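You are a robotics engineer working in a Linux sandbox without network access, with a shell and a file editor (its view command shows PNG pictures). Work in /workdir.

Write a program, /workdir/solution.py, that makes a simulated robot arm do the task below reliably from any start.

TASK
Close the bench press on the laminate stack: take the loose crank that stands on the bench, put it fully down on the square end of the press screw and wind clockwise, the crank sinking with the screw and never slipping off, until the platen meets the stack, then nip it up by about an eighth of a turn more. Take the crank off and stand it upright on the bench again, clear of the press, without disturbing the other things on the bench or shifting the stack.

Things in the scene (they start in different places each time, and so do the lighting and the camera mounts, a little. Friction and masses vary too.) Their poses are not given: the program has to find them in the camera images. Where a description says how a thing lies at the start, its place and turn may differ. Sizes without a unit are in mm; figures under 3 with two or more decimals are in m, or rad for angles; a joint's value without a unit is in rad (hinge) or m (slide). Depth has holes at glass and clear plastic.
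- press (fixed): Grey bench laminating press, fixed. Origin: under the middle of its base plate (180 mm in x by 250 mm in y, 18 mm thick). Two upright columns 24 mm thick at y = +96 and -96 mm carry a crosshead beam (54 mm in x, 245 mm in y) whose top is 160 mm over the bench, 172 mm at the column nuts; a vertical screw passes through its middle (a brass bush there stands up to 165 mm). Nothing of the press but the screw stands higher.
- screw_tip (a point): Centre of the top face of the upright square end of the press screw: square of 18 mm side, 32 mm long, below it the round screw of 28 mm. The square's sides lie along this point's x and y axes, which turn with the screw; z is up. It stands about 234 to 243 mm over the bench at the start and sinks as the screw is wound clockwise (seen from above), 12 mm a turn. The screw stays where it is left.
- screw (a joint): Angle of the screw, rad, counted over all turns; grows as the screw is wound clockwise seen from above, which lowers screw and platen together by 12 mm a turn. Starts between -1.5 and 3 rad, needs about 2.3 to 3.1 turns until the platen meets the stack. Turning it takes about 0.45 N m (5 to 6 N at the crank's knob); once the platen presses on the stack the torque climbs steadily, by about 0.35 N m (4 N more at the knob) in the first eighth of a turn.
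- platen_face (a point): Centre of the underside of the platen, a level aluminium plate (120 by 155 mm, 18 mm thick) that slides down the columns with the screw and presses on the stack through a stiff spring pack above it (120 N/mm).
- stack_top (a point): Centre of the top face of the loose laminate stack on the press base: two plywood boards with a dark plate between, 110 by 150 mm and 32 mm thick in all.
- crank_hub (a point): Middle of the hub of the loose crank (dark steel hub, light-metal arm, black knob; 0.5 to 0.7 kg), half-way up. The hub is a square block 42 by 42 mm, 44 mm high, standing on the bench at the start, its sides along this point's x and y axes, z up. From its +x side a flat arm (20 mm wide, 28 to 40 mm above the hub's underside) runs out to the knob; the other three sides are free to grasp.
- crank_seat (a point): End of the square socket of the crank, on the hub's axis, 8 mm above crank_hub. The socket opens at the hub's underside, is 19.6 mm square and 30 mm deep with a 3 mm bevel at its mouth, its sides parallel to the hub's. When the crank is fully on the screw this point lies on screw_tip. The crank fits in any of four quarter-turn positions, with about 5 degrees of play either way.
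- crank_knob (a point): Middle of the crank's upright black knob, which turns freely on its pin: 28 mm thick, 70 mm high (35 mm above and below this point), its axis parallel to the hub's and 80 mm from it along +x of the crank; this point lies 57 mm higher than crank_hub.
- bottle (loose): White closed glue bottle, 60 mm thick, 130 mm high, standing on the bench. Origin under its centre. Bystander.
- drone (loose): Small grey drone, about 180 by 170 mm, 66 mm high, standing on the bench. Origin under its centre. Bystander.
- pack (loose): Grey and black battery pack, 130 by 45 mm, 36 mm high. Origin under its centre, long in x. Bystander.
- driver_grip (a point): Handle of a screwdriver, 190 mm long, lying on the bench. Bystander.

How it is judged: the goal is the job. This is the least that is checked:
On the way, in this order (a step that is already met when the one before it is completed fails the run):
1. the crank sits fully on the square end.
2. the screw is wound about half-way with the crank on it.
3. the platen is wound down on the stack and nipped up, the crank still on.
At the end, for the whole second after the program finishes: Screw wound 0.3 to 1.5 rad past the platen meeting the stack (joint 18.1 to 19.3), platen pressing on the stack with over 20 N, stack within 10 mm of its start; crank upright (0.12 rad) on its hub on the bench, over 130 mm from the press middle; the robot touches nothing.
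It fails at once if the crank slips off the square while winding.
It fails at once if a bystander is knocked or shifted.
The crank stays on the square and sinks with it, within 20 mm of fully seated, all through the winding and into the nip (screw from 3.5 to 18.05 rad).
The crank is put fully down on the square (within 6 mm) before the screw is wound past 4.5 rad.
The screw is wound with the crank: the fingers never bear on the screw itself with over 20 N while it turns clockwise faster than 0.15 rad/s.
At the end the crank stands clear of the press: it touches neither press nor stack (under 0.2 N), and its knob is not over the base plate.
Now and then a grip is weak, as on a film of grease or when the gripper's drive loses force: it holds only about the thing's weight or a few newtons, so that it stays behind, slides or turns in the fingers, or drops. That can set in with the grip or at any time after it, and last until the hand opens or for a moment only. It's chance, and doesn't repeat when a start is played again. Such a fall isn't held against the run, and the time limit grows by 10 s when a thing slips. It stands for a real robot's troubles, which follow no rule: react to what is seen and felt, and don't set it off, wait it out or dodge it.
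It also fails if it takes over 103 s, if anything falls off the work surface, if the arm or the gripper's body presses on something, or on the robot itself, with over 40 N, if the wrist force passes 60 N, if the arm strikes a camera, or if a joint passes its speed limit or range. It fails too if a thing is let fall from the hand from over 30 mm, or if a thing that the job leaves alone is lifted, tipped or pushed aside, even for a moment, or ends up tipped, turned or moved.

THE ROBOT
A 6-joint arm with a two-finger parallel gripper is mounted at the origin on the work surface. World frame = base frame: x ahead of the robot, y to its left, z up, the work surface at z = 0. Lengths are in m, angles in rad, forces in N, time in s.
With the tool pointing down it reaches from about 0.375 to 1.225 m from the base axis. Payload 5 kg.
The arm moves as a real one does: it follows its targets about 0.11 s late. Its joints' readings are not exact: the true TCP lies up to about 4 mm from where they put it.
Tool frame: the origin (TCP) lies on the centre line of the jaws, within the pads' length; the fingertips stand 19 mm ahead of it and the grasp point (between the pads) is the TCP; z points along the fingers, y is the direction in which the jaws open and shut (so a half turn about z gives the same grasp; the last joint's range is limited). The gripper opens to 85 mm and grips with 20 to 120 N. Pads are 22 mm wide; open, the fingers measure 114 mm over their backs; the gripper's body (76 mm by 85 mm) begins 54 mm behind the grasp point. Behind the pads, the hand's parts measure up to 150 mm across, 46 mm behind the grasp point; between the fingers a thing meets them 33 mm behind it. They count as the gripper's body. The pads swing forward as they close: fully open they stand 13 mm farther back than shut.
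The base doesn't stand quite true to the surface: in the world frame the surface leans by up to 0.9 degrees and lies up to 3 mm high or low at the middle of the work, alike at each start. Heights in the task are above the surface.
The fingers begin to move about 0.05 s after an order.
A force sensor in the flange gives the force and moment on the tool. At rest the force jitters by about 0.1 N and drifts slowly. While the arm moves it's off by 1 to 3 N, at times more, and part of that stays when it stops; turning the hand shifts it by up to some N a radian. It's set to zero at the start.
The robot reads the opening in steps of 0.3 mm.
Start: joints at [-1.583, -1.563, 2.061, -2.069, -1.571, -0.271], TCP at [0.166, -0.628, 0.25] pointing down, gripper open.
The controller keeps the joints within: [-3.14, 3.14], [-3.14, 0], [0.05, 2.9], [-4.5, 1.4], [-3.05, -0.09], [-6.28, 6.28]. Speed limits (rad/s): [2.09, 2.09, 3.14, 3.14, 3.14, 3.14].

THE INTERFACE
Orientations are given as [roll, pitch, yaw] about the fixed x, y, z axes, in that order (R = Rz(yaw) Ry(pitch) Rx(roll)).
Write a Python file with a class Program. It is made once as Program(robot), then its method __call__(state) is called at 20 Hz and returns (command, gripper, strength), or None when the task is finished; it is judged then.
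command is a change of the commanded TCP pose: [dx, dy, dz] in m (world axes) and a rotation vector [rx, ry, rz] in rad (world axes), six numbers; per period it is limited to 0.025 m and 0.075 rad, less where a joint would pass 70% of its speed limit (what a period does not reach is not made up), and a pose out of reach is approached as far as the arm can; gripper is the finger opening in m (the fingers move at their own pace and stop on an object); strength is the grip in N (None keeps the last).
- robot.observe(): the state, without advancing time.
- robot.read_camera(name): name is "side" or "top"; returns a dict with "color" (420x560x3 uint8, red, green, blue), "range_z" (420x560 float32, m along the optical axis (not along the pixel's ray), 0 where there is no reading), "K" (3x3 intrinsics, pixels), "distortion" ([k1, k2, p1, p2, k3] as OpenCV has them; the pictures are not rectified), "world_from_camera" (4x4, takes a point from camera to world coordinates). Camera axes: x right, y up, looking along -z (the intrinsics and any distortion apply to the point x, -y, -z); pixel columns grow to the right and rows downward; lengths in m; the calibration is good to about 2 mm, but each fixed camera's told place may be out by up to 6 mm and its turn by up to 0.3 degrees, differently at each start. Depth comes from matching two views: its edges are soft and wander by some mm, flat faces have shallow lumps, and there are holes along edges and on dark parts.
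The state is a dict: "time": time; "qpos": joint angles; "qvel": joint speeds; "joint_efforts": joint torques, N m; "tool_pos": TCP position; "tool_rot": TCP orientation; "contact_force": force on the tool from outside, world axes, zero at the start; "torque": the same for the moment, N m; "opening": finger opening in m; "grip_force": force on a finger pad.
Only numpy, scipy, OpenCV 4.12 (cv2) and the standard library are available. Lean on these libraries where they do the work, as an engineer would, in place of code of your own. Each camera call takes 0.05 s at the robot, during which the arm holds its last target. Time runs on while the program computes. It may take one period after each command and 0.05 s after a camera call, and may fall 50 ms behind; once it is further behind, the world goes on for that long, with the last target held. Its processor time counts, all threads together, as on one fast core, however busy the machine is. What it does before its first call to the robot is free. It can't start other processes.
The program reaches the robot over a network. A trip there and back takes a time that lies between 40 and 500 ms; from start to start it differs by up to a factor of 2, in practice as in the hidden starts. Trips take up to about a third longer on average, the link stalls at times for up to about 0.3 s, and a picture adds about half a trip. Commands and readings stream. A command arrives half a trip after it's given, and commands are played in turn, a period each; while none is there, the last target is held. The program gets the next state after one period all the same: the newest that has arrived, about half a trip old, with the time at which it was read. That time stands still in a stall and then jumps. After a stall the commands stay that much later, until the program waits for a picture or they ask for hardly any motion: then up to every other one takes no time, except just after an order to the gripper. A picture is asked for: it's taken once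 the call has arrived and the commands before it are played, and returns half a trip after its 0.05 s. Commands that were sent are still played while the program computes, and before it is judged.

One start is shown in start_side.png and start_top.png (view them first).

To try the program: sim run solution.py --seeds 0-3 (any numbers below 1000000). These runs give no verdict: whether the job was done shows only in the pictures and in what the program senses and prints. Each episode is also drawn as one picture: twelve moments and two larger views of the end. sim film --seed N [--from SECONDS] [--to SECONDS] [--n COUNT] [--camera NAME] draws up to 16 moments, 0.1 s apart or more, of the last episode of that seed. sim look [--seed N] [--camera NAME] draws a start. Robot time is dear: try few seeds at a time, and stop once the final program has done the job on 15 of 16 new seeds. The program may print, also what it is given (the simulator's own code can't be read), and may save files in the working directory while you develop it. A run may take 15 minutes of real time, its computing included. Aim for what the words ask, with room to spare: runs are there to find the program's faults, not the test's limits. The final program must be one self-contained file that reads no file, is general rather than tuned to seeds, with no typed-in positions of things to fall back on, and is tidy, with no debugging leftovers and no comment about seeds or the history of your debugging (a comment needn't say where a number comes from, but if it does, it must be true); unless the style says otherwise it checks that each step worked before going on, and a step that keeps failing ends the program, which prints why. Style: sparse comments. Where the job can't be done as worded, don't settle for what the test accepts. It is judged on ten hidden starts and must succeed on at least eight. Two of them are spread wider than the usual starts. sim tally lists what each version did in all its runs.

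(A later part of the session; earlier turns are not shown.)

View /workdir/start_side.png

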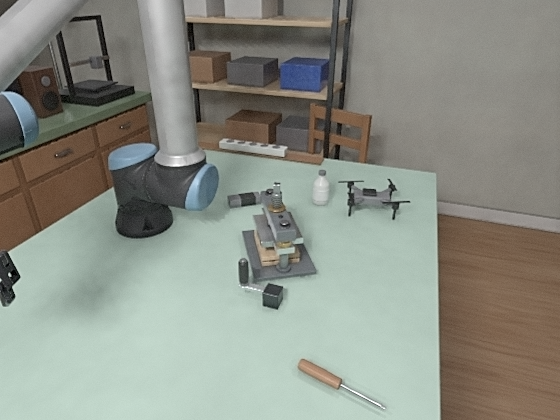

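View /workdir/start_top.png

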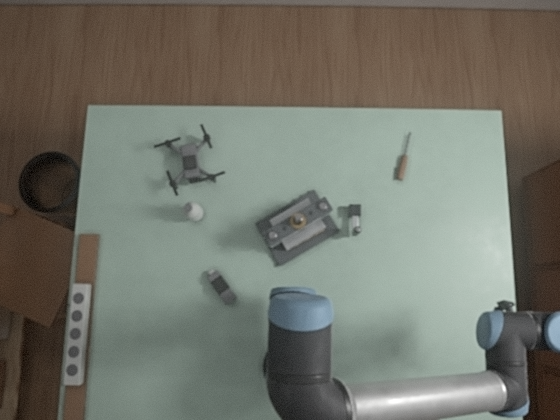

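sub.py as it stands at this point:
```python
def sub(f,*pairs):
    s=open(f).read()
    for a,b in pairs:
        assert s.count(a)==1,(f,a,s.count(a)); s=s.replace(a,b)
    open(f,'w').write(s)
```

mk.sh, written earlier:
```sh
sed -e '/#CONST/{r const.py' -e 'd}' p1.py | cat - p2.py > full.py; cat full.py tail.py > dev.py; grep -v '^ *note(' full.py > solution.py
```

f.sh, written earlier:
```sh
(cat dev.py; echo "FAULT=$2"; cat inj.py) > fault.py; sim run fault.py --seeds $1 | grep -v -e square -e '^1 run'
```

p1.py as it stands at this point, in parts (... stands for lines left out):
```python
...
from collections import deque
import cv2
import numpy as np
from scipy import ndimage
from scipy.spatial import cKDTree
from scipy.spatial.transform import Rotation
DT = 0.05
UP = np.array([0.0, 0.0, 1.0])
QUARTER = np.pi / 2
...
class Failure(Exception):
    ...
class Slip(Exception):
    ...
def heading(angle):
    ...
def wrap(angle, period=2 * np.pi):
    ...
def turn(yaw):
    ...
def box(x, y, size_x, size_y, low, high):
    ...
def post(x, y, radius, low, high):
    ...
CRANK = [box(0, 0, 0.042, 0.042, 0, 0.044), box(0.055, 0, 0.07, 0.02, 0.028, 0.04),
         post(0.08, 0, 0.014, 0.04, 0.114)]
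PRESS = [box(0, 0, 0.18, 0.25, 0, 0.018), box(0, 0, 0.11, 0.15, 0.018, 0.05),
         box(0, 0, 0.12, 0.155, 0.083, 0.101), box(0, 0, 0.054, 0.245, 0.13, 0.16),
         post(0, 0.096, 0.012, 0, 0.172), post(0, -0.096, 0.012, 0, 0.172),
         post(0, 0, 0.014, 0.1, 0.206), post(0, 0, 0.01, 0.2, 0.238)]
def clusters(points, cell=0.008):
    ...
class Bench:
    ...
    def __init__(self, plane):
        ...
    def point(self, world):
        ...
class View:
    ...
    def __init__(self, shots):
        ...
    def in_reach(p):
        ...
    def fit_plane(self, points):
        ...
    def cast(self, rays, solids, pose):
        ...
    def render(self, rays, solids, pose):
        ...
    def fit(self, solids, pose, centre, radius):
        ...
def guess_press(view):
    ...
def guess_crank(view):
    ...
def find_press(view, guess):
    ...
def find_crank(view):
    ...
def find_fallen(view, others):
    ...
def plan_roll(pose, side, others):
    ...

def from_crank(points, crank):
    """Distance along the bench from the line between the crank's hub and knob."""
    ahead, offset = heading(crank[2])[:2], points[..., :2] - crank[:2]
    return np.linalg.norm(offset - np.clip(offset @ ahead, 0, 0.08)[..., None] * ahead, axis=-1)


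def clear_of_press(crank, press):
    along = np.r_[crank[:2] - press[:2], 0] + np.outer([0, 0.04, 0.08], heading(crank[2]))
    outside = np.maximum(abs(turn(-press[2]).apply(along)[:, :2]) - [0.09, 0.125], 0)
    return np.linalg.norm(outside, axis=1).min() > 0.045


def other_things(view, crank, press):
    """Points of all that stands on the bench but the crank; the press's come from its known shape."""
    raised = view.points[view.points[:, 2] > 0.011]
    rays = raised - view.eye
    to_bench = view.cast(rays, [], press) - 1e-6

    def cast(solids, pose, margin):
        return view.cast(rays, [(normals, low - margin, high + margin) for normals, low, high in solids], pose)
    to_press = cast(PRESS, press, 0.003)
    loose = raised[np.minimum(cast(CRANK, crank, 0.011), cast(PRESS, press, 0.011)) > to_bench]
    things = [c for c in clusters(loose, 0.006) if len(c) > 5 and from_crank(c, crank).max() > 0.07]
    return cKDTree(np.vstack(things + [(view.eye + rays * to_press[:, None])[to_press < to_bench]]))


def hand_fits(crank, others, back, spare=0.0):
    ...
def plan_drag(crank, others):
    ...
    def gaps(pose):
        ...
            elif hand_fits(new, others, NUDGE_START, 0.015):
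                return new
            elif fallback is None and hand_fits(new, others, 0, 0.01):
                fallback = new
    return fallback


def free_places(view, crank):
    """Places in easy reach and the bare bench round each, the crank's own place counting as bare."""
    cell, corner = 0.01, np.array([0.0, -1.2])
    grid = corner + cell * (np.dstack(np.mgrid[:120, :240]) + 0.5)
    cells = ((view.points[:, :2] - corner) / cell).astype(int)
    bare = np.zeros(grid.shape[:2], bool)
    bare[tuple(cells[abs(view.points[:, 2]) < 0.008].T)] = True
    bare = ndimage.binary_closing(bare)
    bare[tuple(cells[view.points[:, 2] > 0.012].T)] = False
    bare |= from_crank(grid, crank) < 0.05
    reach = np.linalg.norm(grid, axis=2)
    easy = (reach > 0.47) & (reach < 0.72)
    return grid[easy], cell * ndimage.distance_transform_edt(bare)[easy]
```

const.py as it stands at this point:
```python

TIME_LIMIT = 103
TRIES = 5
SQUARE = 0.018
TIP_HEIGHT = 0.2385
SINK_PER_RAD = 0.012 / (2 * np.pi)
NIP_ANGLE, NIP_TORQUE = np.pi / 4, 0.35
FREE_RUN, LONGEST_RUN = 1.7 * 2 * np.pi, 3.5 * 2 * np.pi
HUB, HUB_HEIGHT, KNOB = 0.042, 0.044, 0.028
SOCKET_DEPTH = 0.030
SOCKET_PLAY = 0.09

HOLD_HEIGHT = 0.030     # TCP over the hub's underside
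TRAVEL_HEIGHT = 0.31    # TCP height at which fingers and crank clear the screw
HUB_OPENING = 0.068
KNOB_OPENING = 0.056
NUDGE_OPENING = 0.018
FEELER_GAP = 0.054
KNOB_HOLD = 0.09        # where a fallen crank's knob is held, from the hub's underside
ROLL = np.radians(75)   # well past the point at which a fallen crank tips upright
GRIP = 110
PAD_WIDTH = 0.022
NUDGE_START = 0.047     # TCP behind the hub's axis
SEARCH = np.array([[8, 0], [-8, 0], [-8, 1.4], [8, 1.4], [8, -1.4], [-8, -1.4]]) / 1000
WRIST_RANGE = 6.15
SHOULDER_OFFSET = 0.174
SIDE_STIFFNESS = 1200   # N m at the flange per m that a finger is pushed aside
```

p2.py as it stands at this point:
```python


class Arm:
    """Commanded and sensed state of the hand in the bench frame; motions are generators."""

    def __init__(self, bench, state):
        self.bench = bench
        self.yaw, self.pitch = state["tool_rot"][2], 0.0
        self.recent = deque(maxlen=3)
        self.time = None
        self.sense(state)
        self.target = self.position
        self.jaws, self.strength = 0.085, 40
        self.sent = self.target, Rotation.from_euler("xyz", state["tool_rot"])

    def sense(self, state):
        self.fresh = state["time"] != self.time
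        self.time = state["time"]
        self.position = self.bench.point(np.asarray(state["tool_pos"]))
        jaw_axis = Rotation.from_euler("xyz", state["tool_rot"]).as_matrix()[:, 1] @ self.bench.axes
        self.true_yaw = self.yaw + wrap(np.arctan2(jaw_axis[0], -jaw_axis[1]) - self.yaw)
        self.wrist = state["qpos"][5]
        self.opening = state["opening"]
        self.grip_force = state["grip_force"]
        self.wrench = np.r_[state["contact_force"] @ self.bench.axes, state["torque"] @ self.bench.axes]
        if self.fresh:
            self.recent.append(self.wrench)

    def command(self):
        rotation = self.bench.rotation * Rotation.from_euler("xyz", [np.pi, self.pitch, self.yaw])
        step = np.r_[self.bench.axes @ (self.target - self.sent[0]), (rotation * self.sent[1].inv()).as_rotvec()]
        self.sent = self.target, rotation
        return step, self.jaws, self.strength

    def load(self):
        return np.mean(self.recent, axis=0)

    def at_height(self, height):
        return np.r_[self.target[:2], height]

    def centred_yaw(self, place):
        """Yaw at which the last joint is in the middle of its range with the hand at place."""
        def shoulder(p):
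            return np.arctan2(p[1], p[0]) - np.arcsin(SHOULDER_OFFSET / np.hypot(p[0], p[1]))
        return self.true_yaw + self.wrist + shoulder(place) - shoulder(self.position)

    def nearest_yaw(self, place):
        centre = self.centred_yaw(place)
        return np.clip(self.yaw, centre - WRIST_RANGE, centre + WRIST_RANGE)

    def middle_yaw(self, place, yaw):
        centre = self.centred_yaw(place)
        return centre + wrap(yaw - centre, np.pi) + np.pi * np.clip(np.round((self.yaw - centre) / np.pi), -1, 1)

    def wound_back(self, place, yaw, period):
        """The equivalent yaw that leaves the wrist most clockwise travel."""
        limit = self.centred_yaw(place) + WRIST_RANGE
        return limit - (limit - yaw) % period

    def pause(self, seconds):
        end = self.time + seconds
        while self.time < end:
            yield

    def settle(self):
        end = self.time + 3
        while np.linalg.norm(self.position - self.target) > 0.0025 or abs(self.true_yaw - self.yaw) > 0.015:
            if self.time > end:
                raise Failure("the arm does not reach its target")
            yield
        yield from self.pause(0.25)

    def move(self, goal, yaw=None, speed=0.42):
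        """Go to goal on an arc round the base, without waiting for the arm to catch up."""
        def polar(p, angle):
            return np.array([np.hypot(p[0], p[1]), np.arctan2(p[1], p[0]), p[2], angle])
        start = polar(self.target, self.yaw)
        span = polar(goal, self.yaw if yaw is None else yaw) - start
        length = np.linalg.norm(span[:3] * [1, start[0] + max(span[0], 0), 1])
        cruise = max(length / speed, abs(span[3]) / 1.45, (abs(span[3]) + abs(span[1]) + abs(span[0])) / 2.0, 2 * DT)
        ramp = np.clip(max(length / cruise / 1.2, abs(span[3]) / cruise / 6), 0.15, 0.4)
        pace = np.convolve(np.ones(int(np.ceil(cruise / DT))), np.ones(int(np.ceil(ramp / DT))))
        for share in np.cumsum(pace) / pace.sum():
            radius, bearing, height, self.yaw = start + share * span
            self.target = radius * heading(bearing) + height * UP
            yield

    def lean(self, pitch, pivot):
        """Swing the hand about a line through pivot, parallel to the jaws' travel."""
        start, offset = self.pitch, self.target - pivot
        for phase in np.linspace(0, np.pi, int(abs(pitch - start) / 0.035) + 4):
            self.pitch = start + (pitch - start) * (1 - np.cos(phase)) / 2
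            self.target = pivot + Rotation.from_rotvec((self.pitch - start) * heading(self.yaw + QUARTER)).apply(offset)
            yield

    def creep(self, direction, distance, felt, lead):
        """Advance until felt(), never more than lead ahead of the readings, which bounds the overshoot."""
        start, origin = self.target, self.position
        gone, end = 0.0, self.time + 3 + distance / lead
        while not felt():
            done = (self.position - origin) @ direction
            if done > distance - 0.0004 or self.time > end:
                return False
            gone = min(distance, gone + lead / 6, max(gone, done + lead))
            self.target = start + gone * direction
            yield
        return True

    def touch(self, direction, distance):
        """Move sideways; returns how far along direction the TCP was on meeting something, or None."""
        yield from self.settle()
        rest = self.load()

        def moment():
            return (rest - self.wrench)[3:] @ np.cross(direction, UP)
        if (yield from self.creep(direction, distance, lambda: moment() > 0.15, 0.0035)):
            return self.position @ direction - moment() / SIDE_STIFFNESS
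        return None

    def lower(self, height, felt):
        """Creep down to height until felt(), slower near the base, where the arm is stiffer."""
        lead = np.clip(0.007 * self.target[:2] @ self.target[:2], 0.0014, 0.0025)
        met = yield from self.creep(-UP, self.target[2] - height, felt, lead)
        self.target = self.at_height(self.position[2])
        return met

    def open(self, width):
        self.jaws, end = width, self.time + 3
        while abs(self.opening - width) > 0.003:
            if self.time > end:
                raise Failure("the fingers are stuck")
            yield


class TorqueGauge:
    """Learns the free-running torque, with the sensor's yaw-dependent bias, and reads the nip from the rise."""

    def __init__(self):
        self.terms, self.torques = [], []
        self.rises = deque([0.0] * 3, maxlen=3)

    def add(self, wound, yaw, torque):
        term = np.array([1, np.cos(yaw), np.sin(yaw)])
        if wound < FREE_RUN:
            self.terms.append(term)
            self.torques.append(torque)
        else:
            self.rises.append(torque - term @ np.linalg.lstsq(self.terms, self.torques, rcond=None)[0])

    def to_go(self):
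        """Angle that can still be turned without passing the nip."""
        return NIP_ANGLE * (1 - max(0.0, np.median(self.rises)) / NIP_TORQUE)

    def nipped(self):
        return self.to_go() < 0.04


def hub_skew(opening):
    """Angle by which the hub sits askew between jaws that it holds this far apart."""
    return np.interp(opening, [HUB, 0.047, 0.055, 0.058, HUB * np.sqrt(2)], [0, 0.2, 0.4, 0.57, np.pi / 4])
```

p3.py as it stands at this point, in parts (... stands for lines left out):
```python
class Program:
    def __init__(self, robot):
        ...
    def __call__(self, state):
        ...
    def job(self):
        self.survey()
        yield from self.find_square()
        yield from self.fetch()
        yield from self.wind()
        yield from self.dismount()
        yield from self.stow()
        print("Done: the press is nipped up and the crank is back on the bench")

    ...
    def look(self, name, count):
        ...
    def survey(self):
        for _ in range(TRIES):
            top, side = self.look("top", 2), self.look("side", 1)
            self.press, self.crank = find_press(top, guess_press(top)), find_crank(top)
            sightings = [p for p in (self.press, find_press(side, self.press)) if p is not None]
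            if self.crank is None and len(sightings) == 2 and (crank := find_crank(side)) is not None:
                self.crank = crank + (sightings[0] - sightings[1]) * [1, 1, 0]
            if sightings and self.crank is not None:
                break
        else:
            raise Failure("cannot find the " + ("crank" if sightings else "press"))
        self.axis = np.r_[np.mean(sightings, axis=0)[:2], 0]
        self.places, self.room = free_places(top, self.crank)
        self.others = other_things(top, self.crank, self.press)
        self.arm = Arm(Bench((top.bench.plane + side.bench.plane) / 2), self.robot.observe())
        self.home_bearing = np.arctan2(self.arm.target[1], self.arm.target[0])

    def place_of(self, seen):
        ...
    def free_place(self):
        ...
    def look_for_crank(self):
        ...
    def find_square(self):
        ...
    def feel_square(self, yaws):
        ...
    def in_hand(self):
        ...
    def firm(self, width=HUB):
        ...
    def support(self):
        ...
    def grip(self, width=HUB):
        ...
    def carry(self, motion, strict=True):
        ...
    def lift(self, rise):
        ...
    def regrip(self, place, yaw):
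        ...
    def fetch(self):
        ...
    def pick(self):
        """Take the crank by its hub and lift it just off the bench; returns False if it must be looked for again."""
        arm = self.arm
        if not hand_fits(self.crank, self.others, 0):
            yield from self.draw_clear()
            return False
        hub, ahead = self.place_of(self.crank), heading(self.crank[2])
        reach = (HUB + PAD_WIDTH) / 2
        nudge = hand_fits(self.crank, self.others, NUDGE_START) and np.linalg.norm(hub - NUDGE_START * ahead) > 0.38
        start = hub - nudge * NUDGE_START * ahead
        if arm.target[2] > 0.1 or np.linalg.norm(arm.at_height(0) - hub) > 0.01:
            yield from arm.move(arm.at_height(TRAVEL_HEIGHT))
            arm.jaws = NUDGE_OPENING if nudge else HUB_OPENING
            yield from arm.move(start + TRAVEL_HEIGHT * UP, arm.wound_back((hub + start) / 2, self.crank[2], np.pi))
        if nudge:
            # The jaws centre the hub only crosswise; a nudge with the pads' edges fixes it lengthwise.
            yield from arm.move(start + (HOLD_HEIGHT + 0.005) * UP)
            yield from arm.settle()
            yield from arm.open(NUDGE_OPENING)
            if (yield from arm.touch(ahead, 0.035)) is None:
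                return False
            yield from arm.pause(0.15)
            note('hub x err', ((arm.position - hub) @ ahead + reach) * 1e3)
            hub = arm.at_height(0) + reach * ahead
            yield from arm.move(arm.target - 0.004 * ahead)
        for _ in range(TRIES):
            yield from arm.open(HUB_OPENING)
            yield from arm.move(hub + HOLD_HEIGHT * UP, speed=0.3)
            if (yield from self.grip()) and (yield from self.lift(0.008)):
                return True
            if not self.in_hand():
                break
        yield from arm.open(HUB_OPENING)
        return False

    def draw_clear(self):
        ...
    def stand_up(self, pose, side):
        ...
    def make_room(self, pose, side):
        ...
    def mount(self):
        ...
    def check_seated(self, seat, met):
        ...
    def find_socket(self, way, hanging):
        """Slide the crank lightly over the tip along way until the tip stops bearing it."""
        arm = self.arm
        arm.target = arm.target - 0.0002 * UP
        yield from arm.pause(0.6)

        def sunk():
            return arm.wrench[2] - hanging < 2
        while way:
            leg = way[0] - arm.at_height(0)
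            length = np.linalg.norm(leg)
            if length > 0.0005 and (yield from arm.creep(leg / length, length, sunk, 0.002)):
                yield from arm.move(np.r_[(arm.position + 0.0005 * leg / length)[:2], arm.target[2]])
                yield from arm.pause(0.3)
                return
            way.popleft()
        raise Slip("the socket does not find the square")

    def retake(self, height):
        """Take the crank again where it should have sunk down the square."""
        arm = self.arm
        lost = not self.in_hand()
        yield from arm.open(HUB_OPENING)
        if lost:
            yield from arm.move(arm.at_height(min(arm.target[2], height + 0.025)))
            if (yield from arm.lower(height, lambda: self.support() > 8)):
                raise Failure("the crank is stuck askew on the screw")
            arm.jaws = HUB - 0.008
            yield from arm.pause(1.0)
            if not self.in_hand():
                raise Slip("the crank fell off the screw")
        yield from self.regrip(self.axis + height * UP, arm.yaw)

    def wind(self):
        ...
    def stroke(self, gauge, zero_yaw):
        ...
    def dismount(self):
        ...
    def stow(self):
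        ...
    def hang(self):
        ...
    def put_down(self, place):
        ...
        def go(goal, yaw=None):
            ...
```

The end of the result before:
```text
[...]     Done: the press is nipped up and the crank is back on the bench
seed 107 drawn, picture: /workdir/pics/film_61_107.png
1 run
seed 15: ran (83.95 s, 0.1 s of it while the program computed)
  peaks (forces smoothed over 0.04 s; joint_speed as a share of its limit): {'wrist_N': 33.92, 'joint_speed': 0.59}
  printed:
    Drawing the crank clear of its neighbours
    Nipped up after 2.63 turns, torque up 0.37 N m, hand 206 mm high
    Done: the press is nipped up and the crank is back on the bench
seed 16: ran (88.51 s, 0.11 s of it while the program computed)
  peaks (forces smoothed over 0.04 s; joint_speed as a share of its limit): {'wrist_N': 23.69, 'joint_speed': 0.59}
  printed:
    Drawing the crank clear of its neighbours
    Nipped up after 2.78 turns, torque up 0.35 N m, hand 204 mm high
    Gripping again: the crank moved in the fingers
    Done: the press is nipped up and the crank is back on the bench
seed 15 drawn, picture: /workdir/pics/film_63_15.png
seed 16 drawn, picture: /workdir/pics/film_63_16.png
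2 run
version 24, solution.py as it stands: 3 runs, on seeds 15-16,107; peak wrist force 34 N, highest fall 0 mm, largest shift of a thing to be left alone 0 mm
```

```bash
cd /workdir; sim run solution.py --seeds 200-207 | grep -v drawn; sim tally | tail -1
```

```text
seed 200: ran (71.62 s, 0.14 s of it while the program computed)
  peaks (forces smoothed over 0.04 s; joint_speed as a share of its limit): {'wrist_N': 32.64, 'joint_speed': 0.46}
  printed:
    Nipped up after 3.07 turns, torque up 0.34 N m, hand 206 mm high
    Done: the press is nipped up and the crank is back on the bench
seed 201: ran (71.33 s, 0.16 s of it while the program computed)
  peaks (forces smoothed over 0.04 s; joint_speed as a share of its limit): {'wrist_N': 23.8, 'joint_speed': 0.46}
  printed:
    Seating the crank again
    Nipped up after 3.20 turns, torque up 0.39 N m, hand 204 mm high
    Done: the press is nipped up and the crank is back on the bench
seed 202: ran (67.35 s, 0.19 s of it while the program computed)
  peaks (forces smoothed over 0.04 s; joint_speed as a share of its limit): {'wrist_N': 33.5, 'joint_speed': 0.49}
  printed:
    Nipped up after 2.91 turns, torque up 0.35 N m, hand 206 mm high
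    Done: the press is nipped up and the crank is back on the bench
seed 203: ran (69.54 s, 0.13 s of it while the program computed)
  peaks (forces smoothed over 0.04 s; joint_speed as a share of its limit): {'wrist_N': 22.68, 'joint_speed': 0.57}
  printed:
    Nipped up after 2.84 turns, torque up 0.35 N m, hand 207 mm high
    Done: the press is nipped up and the crank is back on the bench
seed 204: stopped at 113.01 s: out of time (113.01 s, 0.2 s of it while the program computed)
  peaks (forces smoothed over 0.04 s; joint_speed as a share of its limit): {'wrist_N': 59.55, 'joint_speed': 0.46}
  printed:
    Fetching the crank afresh: the socket does not find the square
seed 205: ran (74.76 s, 0.16 s of it while the program computed)
  peaks (forces smoothed over 0.04 s; joint_speed as a share of its limit): {'wrist_N': 22.99, 'joint_speed': 0.46}
  printed:
    Seating the crank again
    Nipped up after 3.19 turns, torque up 0.37 N m, hand 204 mm high
    Done: the press is nipped up and the crank is back on the bench
seed 206: ran (94.54 s, 0.21 s of it while the program computed)
  peaks (forces smoothed over 0.04 s; joint_speed as a share of its limit): {'wrist_N': 27.08, 'joint_speed': 0.46}
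  printed:
    Nipped up after 2.86 turns, torque up 0.37 N m, hand 205 mm high
    Gripping again: the crank moved in the fingers
    Done: the press is nipped up and the crank is back on the bench
seed 207: ran (67.31 s, 0.28 s of it while the program computed)
  peaks (forces smoothed over 0.04 s; joint_speed as a share of its limit): {'wrist_N': 25.89, 'joint_speed': 0.46}
  printed:
    Nipped up after 3.16 turns, torque up 0.35 N m, hand 206 mm high
    Done: the press is nipped up and the crank is back on the bench
8 run
version 24, solution.py as it stands: 11 runs, on seeds 15-16,107,200-207; peak wrist force 60 N, highest fall 0 mm, largest shift of a thing to be left alone 0 mm
```

View /workdir/pics/film_68_204.png

```bash
cd /workdir; ls pics/*20[46]*; cp pics/film_*_204.png a.png; cp pics/film_*_206.png b.png; sim film --seed 204 --from 22 --to 52 --n 16 --camera side
```

View /workdir/a.png

View /workdir/b.png

```text
The path /workdir/pics/film_68_204.png does not exist. Please provide a valid path.
```

```text
pics/film_71_204.png
pics/film_71_206.png
picture: /workdir/pics/part_5_204.png
```

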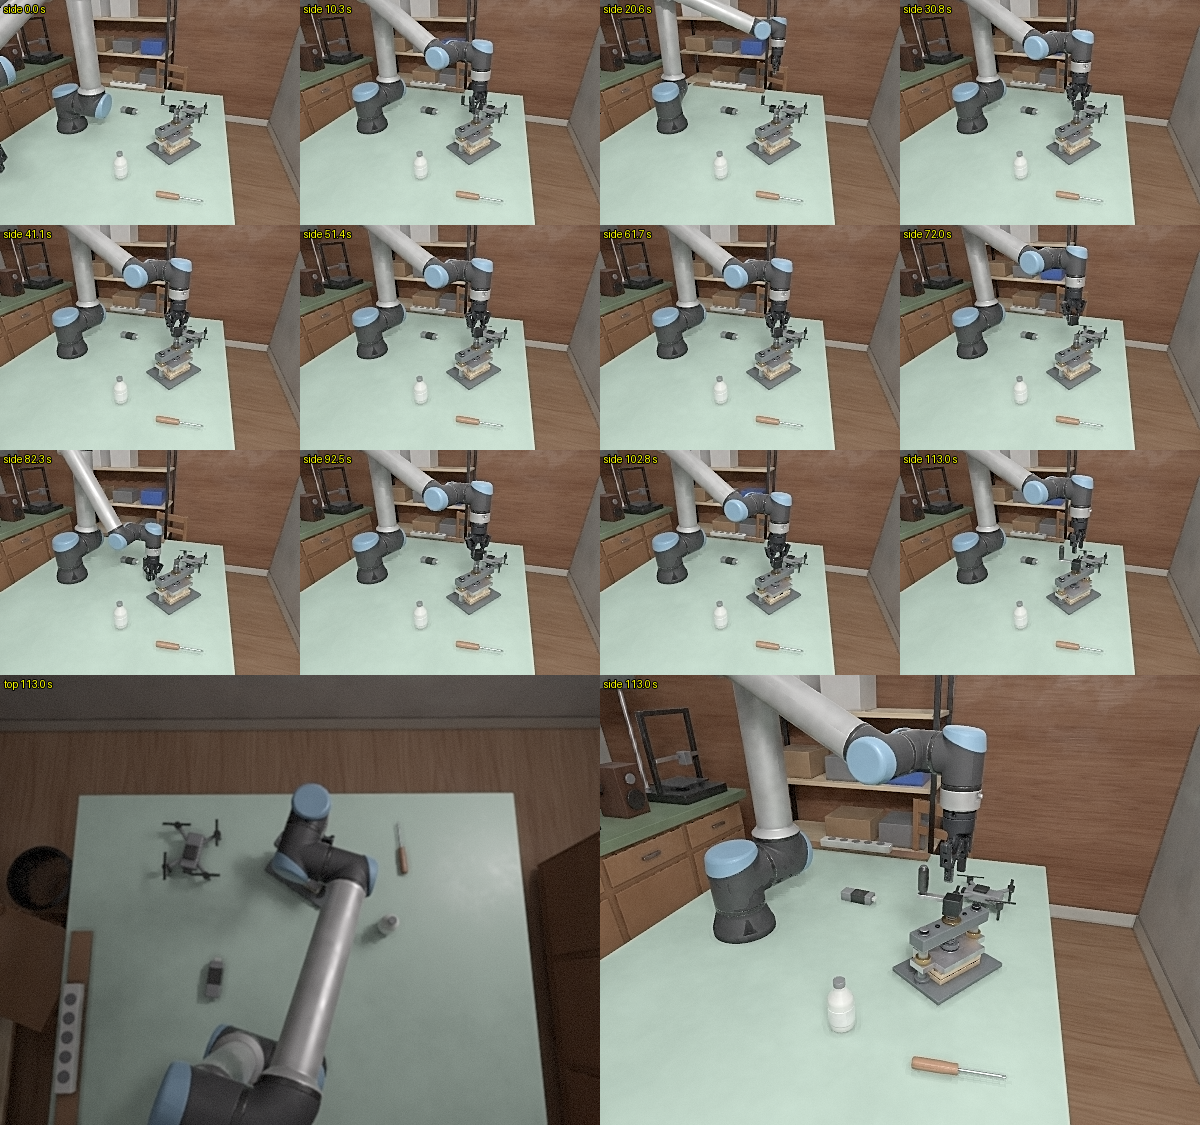

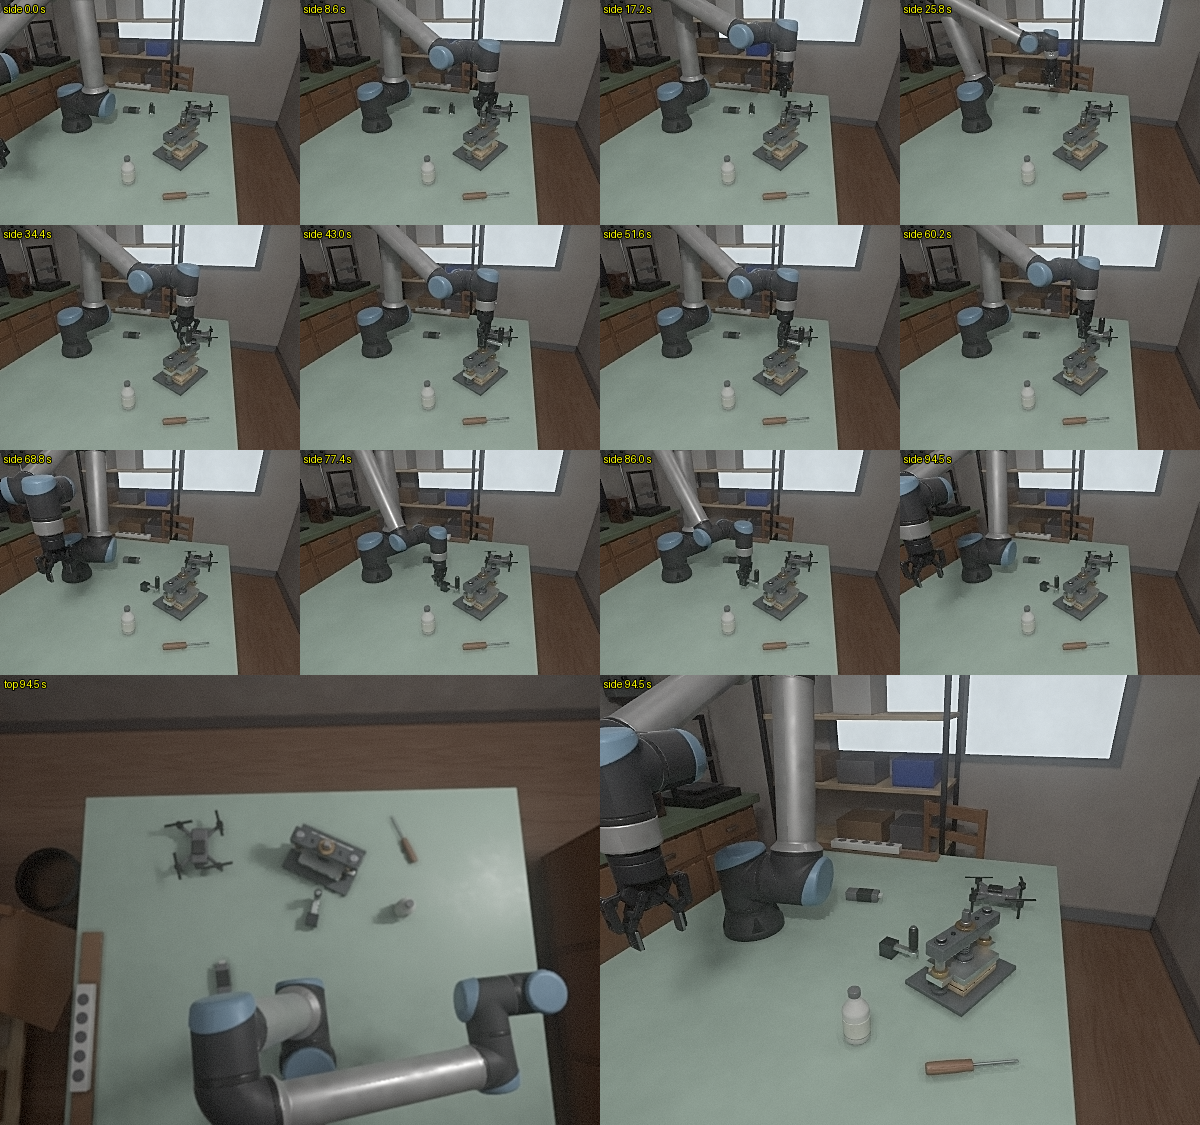

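```bash
cd /workdir; python3 - <<'E'
from sub import sub
s=open('p1.py').read()
def between(a,b): return s[s.index(a):s.index(b)]
sub('p1.py',(between('def clear_of_press','def other_things'),'''def from_press(points, press):
    """Distance along the bench from the press's base plate."""
    local = (points - press[:2]) @ turn(press[2]).as_matrix()[:2, :2]
    return np.linalg.norm(np.maximum(abs(local) - [0.09, 0.125], 0), axis=1)


def clear_of_press(crank, press):
    return from_press(crank[:2] + np.outer([0, 0.04, 0.08], heading(crank[2])[:2]), press).min() > 0.04


'''),('def free_places(view, crank)','def free_places(view, crank, press)'),
('''    return grid[easy], cell * ndimage.distance_transform_edt(bare)[easy]
''','''    room = cell * ndimage.distance_transform_edt(bare)[easy]
    return grid[easy], np.minimum(room, from_press(grid[easy], press))
'''))
sub('const.py',('[-8, 1.4], [8, 1.4], [8, -1.4], [-8, -1.4]','[-3, 1.4], [3, 1.4], [3, -1.4], [-3, -1.4]'))
sub('p2.py',('''            self.target = start + gone * direction
''','''            if gone == distance:
                end = min(end, self.time + 0.6)
            self.target = start + gone * direction
'''))
s=open('p3.py').read()
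sub('p3.py',('free_places(top, self.crank)','free_places(top, self.crank, self.press)'),
('''            return False
        return True

    def regrip''','''            return False
        self.pad_force = arm.grip_force
        return True

    def regrip'''),
(between('        yield from arm.pause(0.6)\n','    def retake'),'''        yield from arm.pause(0.55)
        yield from self.carry(arm.pause(0.05))

        def sunk():
            return arm.wrench[2] - hanging < 2

        def felt():
            return sunk() or self.support() > 12
        while way:
            leg = way[0] - arm.at_height(0)
            length = np.linalg.norm(leg)
            if length > 0.0005 and (yield from arm.creep(leg / length, length, felt, 0.002)):
                if not sunk():
                    raise Slip("the crank rides up on the tip")
                yield from arm.move(np.r_[(arm.position + 0.0005 * leg / length)[:2], arm.target[2]])
                yield from arm.pause(0.3)
                return
            way.popleft()
        raise Slip("the socket does not find the square")

'''))
E
sh mk.sh && sed 's/hub = arm.at_height(0) + reach \* ahead/hub = arm.at_height(0) + (reach+.0045) * ahead/; s/        yield from self.wind()/        return/' dev.py > fault.py && sim run fault.py --seeds 204 && sim run fault.py --seeds 10;  sh f.sh 204 "('lower',0,2,.04197)"
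```

```text
seed 204: ran (39.88 s, 0.22 s of it while the program computed)
  peaks (forces smoothed over 0.04 s; joint_speed as a share of its limit): {'wrist_N': 21.89, 'joint_speed': 0.44}
  printed:
    log 38
    17.9 square 0.685 [-0.046  0.    -0.061] axis [ 0.664 -0.037] top err [ 5.037 -7.599]
    23.1 grip 40.528 111.007
    23.9 weight 6.69
    27.1 insert
    29.2 inserted True 266.981 112.454 [0.422 0.259]
    31.3 insert
    35.9 inserted True 237.06 112.707 [4.398 0.227]
    Seating the crank again
    37.8 grip 40.528 110.327
seed 204 drawn, picture: /workdir/pics/film_72_204.png
1 run
seed 10: ran (40.63 s, 0.36 s of it while the program computed)
  peaks (forces smoothed over 0.04 s; joint_speed as a share of its limit): {'wrist_N': 19.65, 'joint_speed': 0.44}
  printed:
    log 39
    15.9 square 0.085 [ 0.026 -0.009 -0.131] axis [ 0.585 -0.007] top err [ 0.634 -2.545]
    20.8 hub x err 0.638
    23.2 grip 40.528 109.005
    23.9 weight 5.871
    26.8 insert
    28.5 inserted True 269.085 112.172 [0.126 0.369]
    33.1 insert
    37.1 inserted True 239.065 112.452 [-4.374  0.199]
    Seating the crank again
    38.7 grip 40.528 109.935
seed 10 drawn, picture: /workdir/pics/film_73_10.png
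1 run
seed 204: ran (70.23 s, 0.17 s of it while the program computed)
  peaks (forces smoothed over 0.04 s; joint_speed as a share of its limit): {'wrist_N': 30.71, 'joint_speed': 0.46}
  printed:
    log 40
    23.1 grip 40.528 110.997
    23.9 weight 6.676
    27.1 insert
    27.1 INJECT ('lower', 0, 2, 0.04197)
    32.5 inserted True 248.856 115.849 [0.893 0.398]
    Seating the crank again
    34.5 grip 40.256 109.977
    53.9 grip 40.256 109.802
    Nipped up after 2.67 turns, torque up 0.34 N m, hand 211 mm high
    58.1 nipped 16.78 screw 18.626 210.583
    59.6 weight 6.029
    65.0 down 35.672 False
    68.2 crank seen [0.489 0.107 4.291]
    Done: the press is nipped up and the crank is back on the bench
seed 204 drawn, picture: /workdir/pics/film_74_204.png
```

```bash
cd /workdir; sim run solution.py --seeds 300-307 | grep -v -e drawn -e printed; sim tally | tail -1
```

```text
seed 300: ran (67.49 s, 0.19 s of it while the program computed)
  peaks (forces smoothed over 0.04 s; joint_speed as a share of its limit): {'wrist_N': 29.0, 'joint_speed': 0.46}
    Nipped up after 2.57 turns, torque up 0.37 N m, hand 206 mm high
    Done: the press is nipped up and the crank is back on the bench
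seed 301: ran (68.17 s, 0.14 s of it while the program computed)
  peaks (forces smoothed over 0.04 s; joint_speed as a share of its limit): {'wrist_N': 26.68, 'joint_speed': 0.46}
    Nipped up after 2.67 turns, torque up 0.36 N m, hand 208 mm high
    Done: the press is nipped up and the crank is back on the bench
seed 302: ran (71.28 s, 0.23 s of it while the program computed)
  peaks (forces smoothed over 0.04 s; joint_speed as a share of its limit): {'wrist_N': 23.75, 'joint_speed': 0.46}
    Nipped up after 2.52 turns, torque up 0.34 N m, hand 205 mm high
    Done: the press is nipped up and the crank is back on the bench
seed 303: ran (68.4 s, 0.14 s of it while the program computed)
  peaks (forces smoothed over 0.04 s; joint_speed as a share of its limit): {'wrist_N': 21.22, 'joint_speed': 0.46}
    Nipped up after 2.77 turns, torque up 0.34 N m, hand 206 mm high
    Done: the press is nipped up and the crank is back on the bench
seed 304: ran (84.28 s, 0.1 s of it while the program computed)
  peaks (forces smoothed over 0.04 s; joint_speed as a share of its limit): {'wrist_N': 29.88, 'joint_speed': 0.46}
    Drawing the crank clear of its neighbours
    Nipped up after 3.05 turns, torque up 0.35 N m, hand 205 mm high
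    Done: the press is nipped up and the crank is back on the bench
seed 305: ran (71.37 s, 0.25 s of it while the program computed)
  peaks (forces smoothed over 0.04 s; joint_speed as a share of its limit): {'wrist_N': 25.17, 'joint_speed': 0.57}
    Nipped up after 2.53 turns, torque up 0.36 N m, hand 206 mm high
    Done: the press is nipped up and the crank is back on the bench
seed 306: ran (71.45 s, 0.11 s of it while the program computed)
  peaks (forces smoothed over 0.04 s; joint_speed as a share of its limit): {'wrist_N': 28.18, 'joint_speed': 0.46}
    Nipped up after 2.95 turns, torque up 0.37 N m, hand 207 mm high
    Done: the press is nipped up and the crank is back on the bench
seed 307: ran (69.57 s, 0.12 s of it while the program computed)
  peaks (forces smoothed over 0.04 s; joint_speed as a share of its limit): {'wrist_N': 24.14, 'joint_speed': 0.46}
    Nipped up after 2.76 turns, torque up 0.35 N m, hand 206 mm high
    Done: the press is nipped up and the crank is back on the bench
8 run
version 27, solution.py as it stands: 8 runs, on seeds 300-307; peak wrist force 30 N, highest fall 0 mm, largest shift of a thing to be left alone 0 mm
```

```bash
cd /workdir; sim run solution.py --seeds 308-315 | grep -v -e drawn -e printed; sim tally | tail -1; python3 - <<'E'
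import cv2,glob,numpy as np
ims=[cv2.imread(glob.glob(f'pics/film_*_{s}.png')[0])[790:1110,720:1120] for s in range(300,316)]
cv2.imwrite('a.png',np.vstack([np.hstack(ims[i:i+4]) for i in range(0,16,4)]))
E
grep -n -i -e 'note(' -e seed -e 'open(.*/' solution.py; awk 'length>120' solution.py; sed -n 1,50p solution.py
```

View /workdir/a.png

```text
seed 308: ran (74.6 s, 0.23 s of it while the program computed)
  peaks (forces smoothed over 0.04 s; joint_speed as a share of its limit): {'wrist_N': 34.01, 'joint_speed': 0.46}
    Nipped up after 2.72 turns, torque up 0.36 N m, hand 206 mm high
    Done: the press is nipped up and the crank is back on the bench
seed 309: ran (74.05 s, 0.23 s of it while the program computed)
  peaks (forces smoothed over 0.04 s; joint_speed as a share of its limit): {'wrist_N': 20.82, 'joint_speed': 0.46}
    Nipped up after 2.69 turns, torque up 0.35 N m, hand 206 mm high
    Done: the press is nipped up and the crank is back on the bench
seed 310: ran (71.6 s, 0.19 s of it while the program computed)
  peaks (forces smoothed over 0.04 s; joint_speed as a share of its limit): {'wrist_N': 26.99, 'joint_speed': 0.46}
    Seating the crank again
    Nipped up after 2.72 turns, torque up 0.35 N m, hand 206 mm high
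    Done: the press is nipped up and the crank is back on the bench
seed 311: ran (67.68 s, 0.16 s of it while the program computed)
  peaks (forces smoothed over 0.04 s; joint_speed as a share of its limit): {'wrist_N': 32.85, 'joint_speed': 0.46}
    Nipped up after 2.57 turns, torque up 0.35 N m, hand 205 mm high
    Done: the press is nipped up and the crank is back on the bench
seed 312: ran (72.23 s, 0.17 s of it while the program computed)
  peaks (forces smoothed over 0.04 s; joint_speed as a share of its limit): {'wrist_N': 19.41, 'joint_speed': 0.5}
    Nipped up after 3.15 turns, torque up 0.36 N m, hand 205 mm high
    Done: the press is nipped up and the crank is back on the bench
seed 313: ran (68.8 s, 0.1 s of it while the program computed)
  peaks (forces smoothed over 0.04 s; joint_speed as a share of its limit): {'wrist_N': 27.8, 'joint_speed': 0.46}
    Nipped up after 2.53 turns, torque up 0.37 N m, hand 205 mm high
    Done: the press is nipped up and the crank is back on the bench
seed 314: ran (66.96 s, 0.2 s of it while the program computed)
  peaks (forces smoothed over 0.04 s; joint_speed as a share of its limit): {'wrist_N': 21.75, 'joint_speed': 0.46}
    Nipped up after 2.97 turns, torque up 0.33 N m, hand 206 mm high
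    Done: the press is nipped up and the crank is back on the bench
seed 315: ran (68.7 s, 0.17 s of it while the program computed)
  peaks (forces smoothed over 0.04 s; joint_speed as a share of its limit): {'wrist_N': 20.91, 'joint_speed': 0.46}
    Nipped up after 2.91 turns, torque up 0.37 N m, hand 206 mm high
    Done: the press is nipped up and the crank is back on the bench
8 run
version 27, solution.py as it stands: 16 runs, on seeds 300-315; peak wrist force 34 N, highest fall 0 mm, largest shift of a thing to be left alone 0 mm
"""Close the bench press with the loose crank, then stand the crank back on the bench.

The cameras give the rough places and the fingers feel out the square. The crank is held by
its hub and wound with the wrist, whose torque shows where the platen meets the stack.
"""
from collections import deque

import cv2
import numpy as np
from scipy import ndimage
from scipy.spatial import cKDTree
from scipy.spatial.transform import Rotation

DT = 0.05
UP = np.array([0.0, 0.0, 1.0])
QUARTER = np.pi / 2

TIME_LIMIT = 103
TRIES = 5
SQUARE = 0.018
TIP_HEIGHT = 0.2385
SINK_PER_RAD = 0.012 / (2 * np.pi)
NIP_ANGLE, NIP_TORQUE = np.pi / 4, 0.35
FREE_RUN, LONGEST_RUN = 1.7 * 2 * np.pi, 3.5 * 2 * np.pi
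HUB, HUB_HEIGHT, KNOB = 0.042, 0.044, 0.028
SOCKET_DEPTH = 0.030
SOCKET_PLAY = 0.09

HOLD_HEIGHT = 0.030     # TCP over the hub's underside
TRAVEL_HEIGHT = 0.31    # TCP height at which fingers and crank clear the screw
HUB_OPENING = 0.068
KNOB_OPENING = 0.056
NUDGE_OPENING = 0.018
FEELER_GAP = 0.054
KNOB_HOLD = 0.09        # where a fallen crank's knob is held, from the hub's underside
ROLL = np.radians(75)   # well past the point at which a fallen crank tips upright
GRIP = 110
PAD_WIDTH = 0.022
NUDGE_START = 0.047     # TCP behind the hub's axis
SEARCH = np.array([[8, 0], [-8, 0], [-3, 1.4], [3, 1.4], [3, -1.4], [-3, -1.4]]) / 1000
WRIST_RANGE = 6.15
SHOULDER_OFFSET = 0.174
SIDE_STIFFNESS = 1200   # N m at the flange per m that a finger is pushed aside

class Failure(Exception):
    """A step that cannot be done."""


class Slip(Exception):
    """The crank is not held as it should be."""
```

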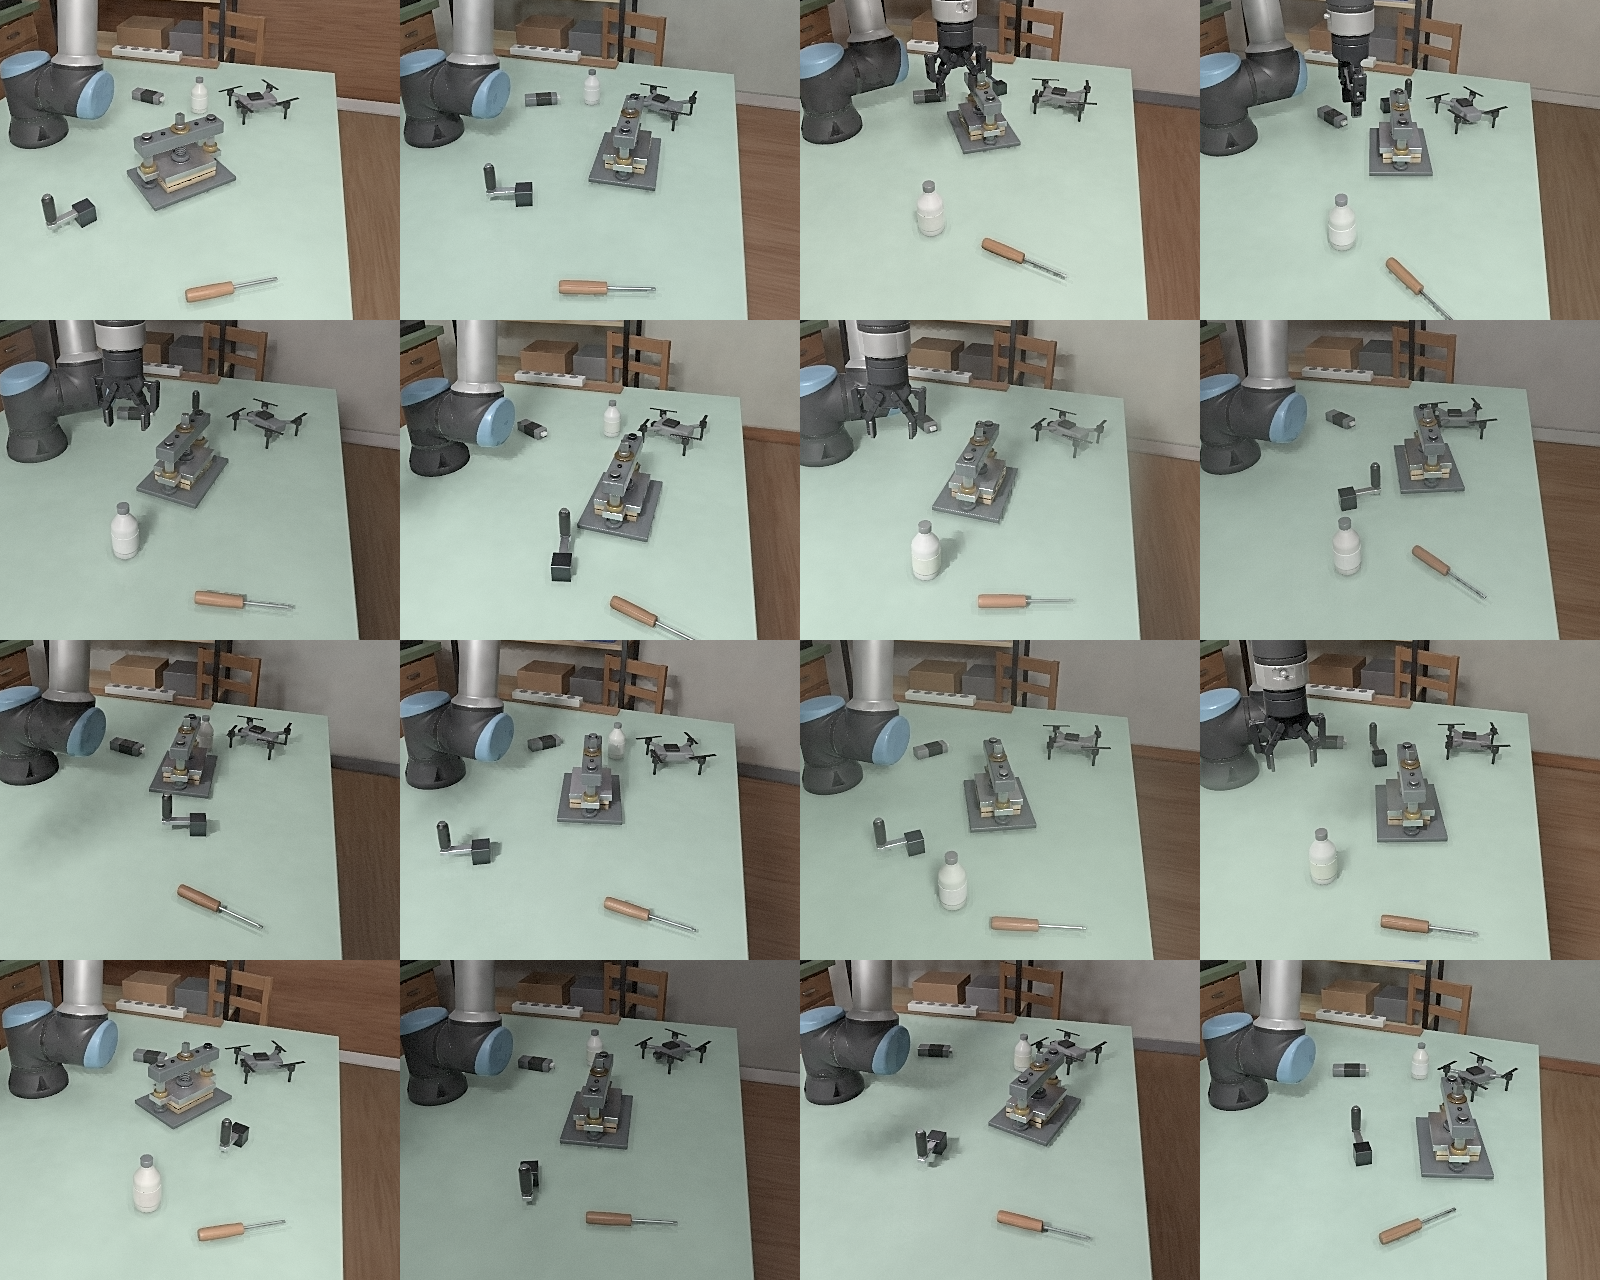

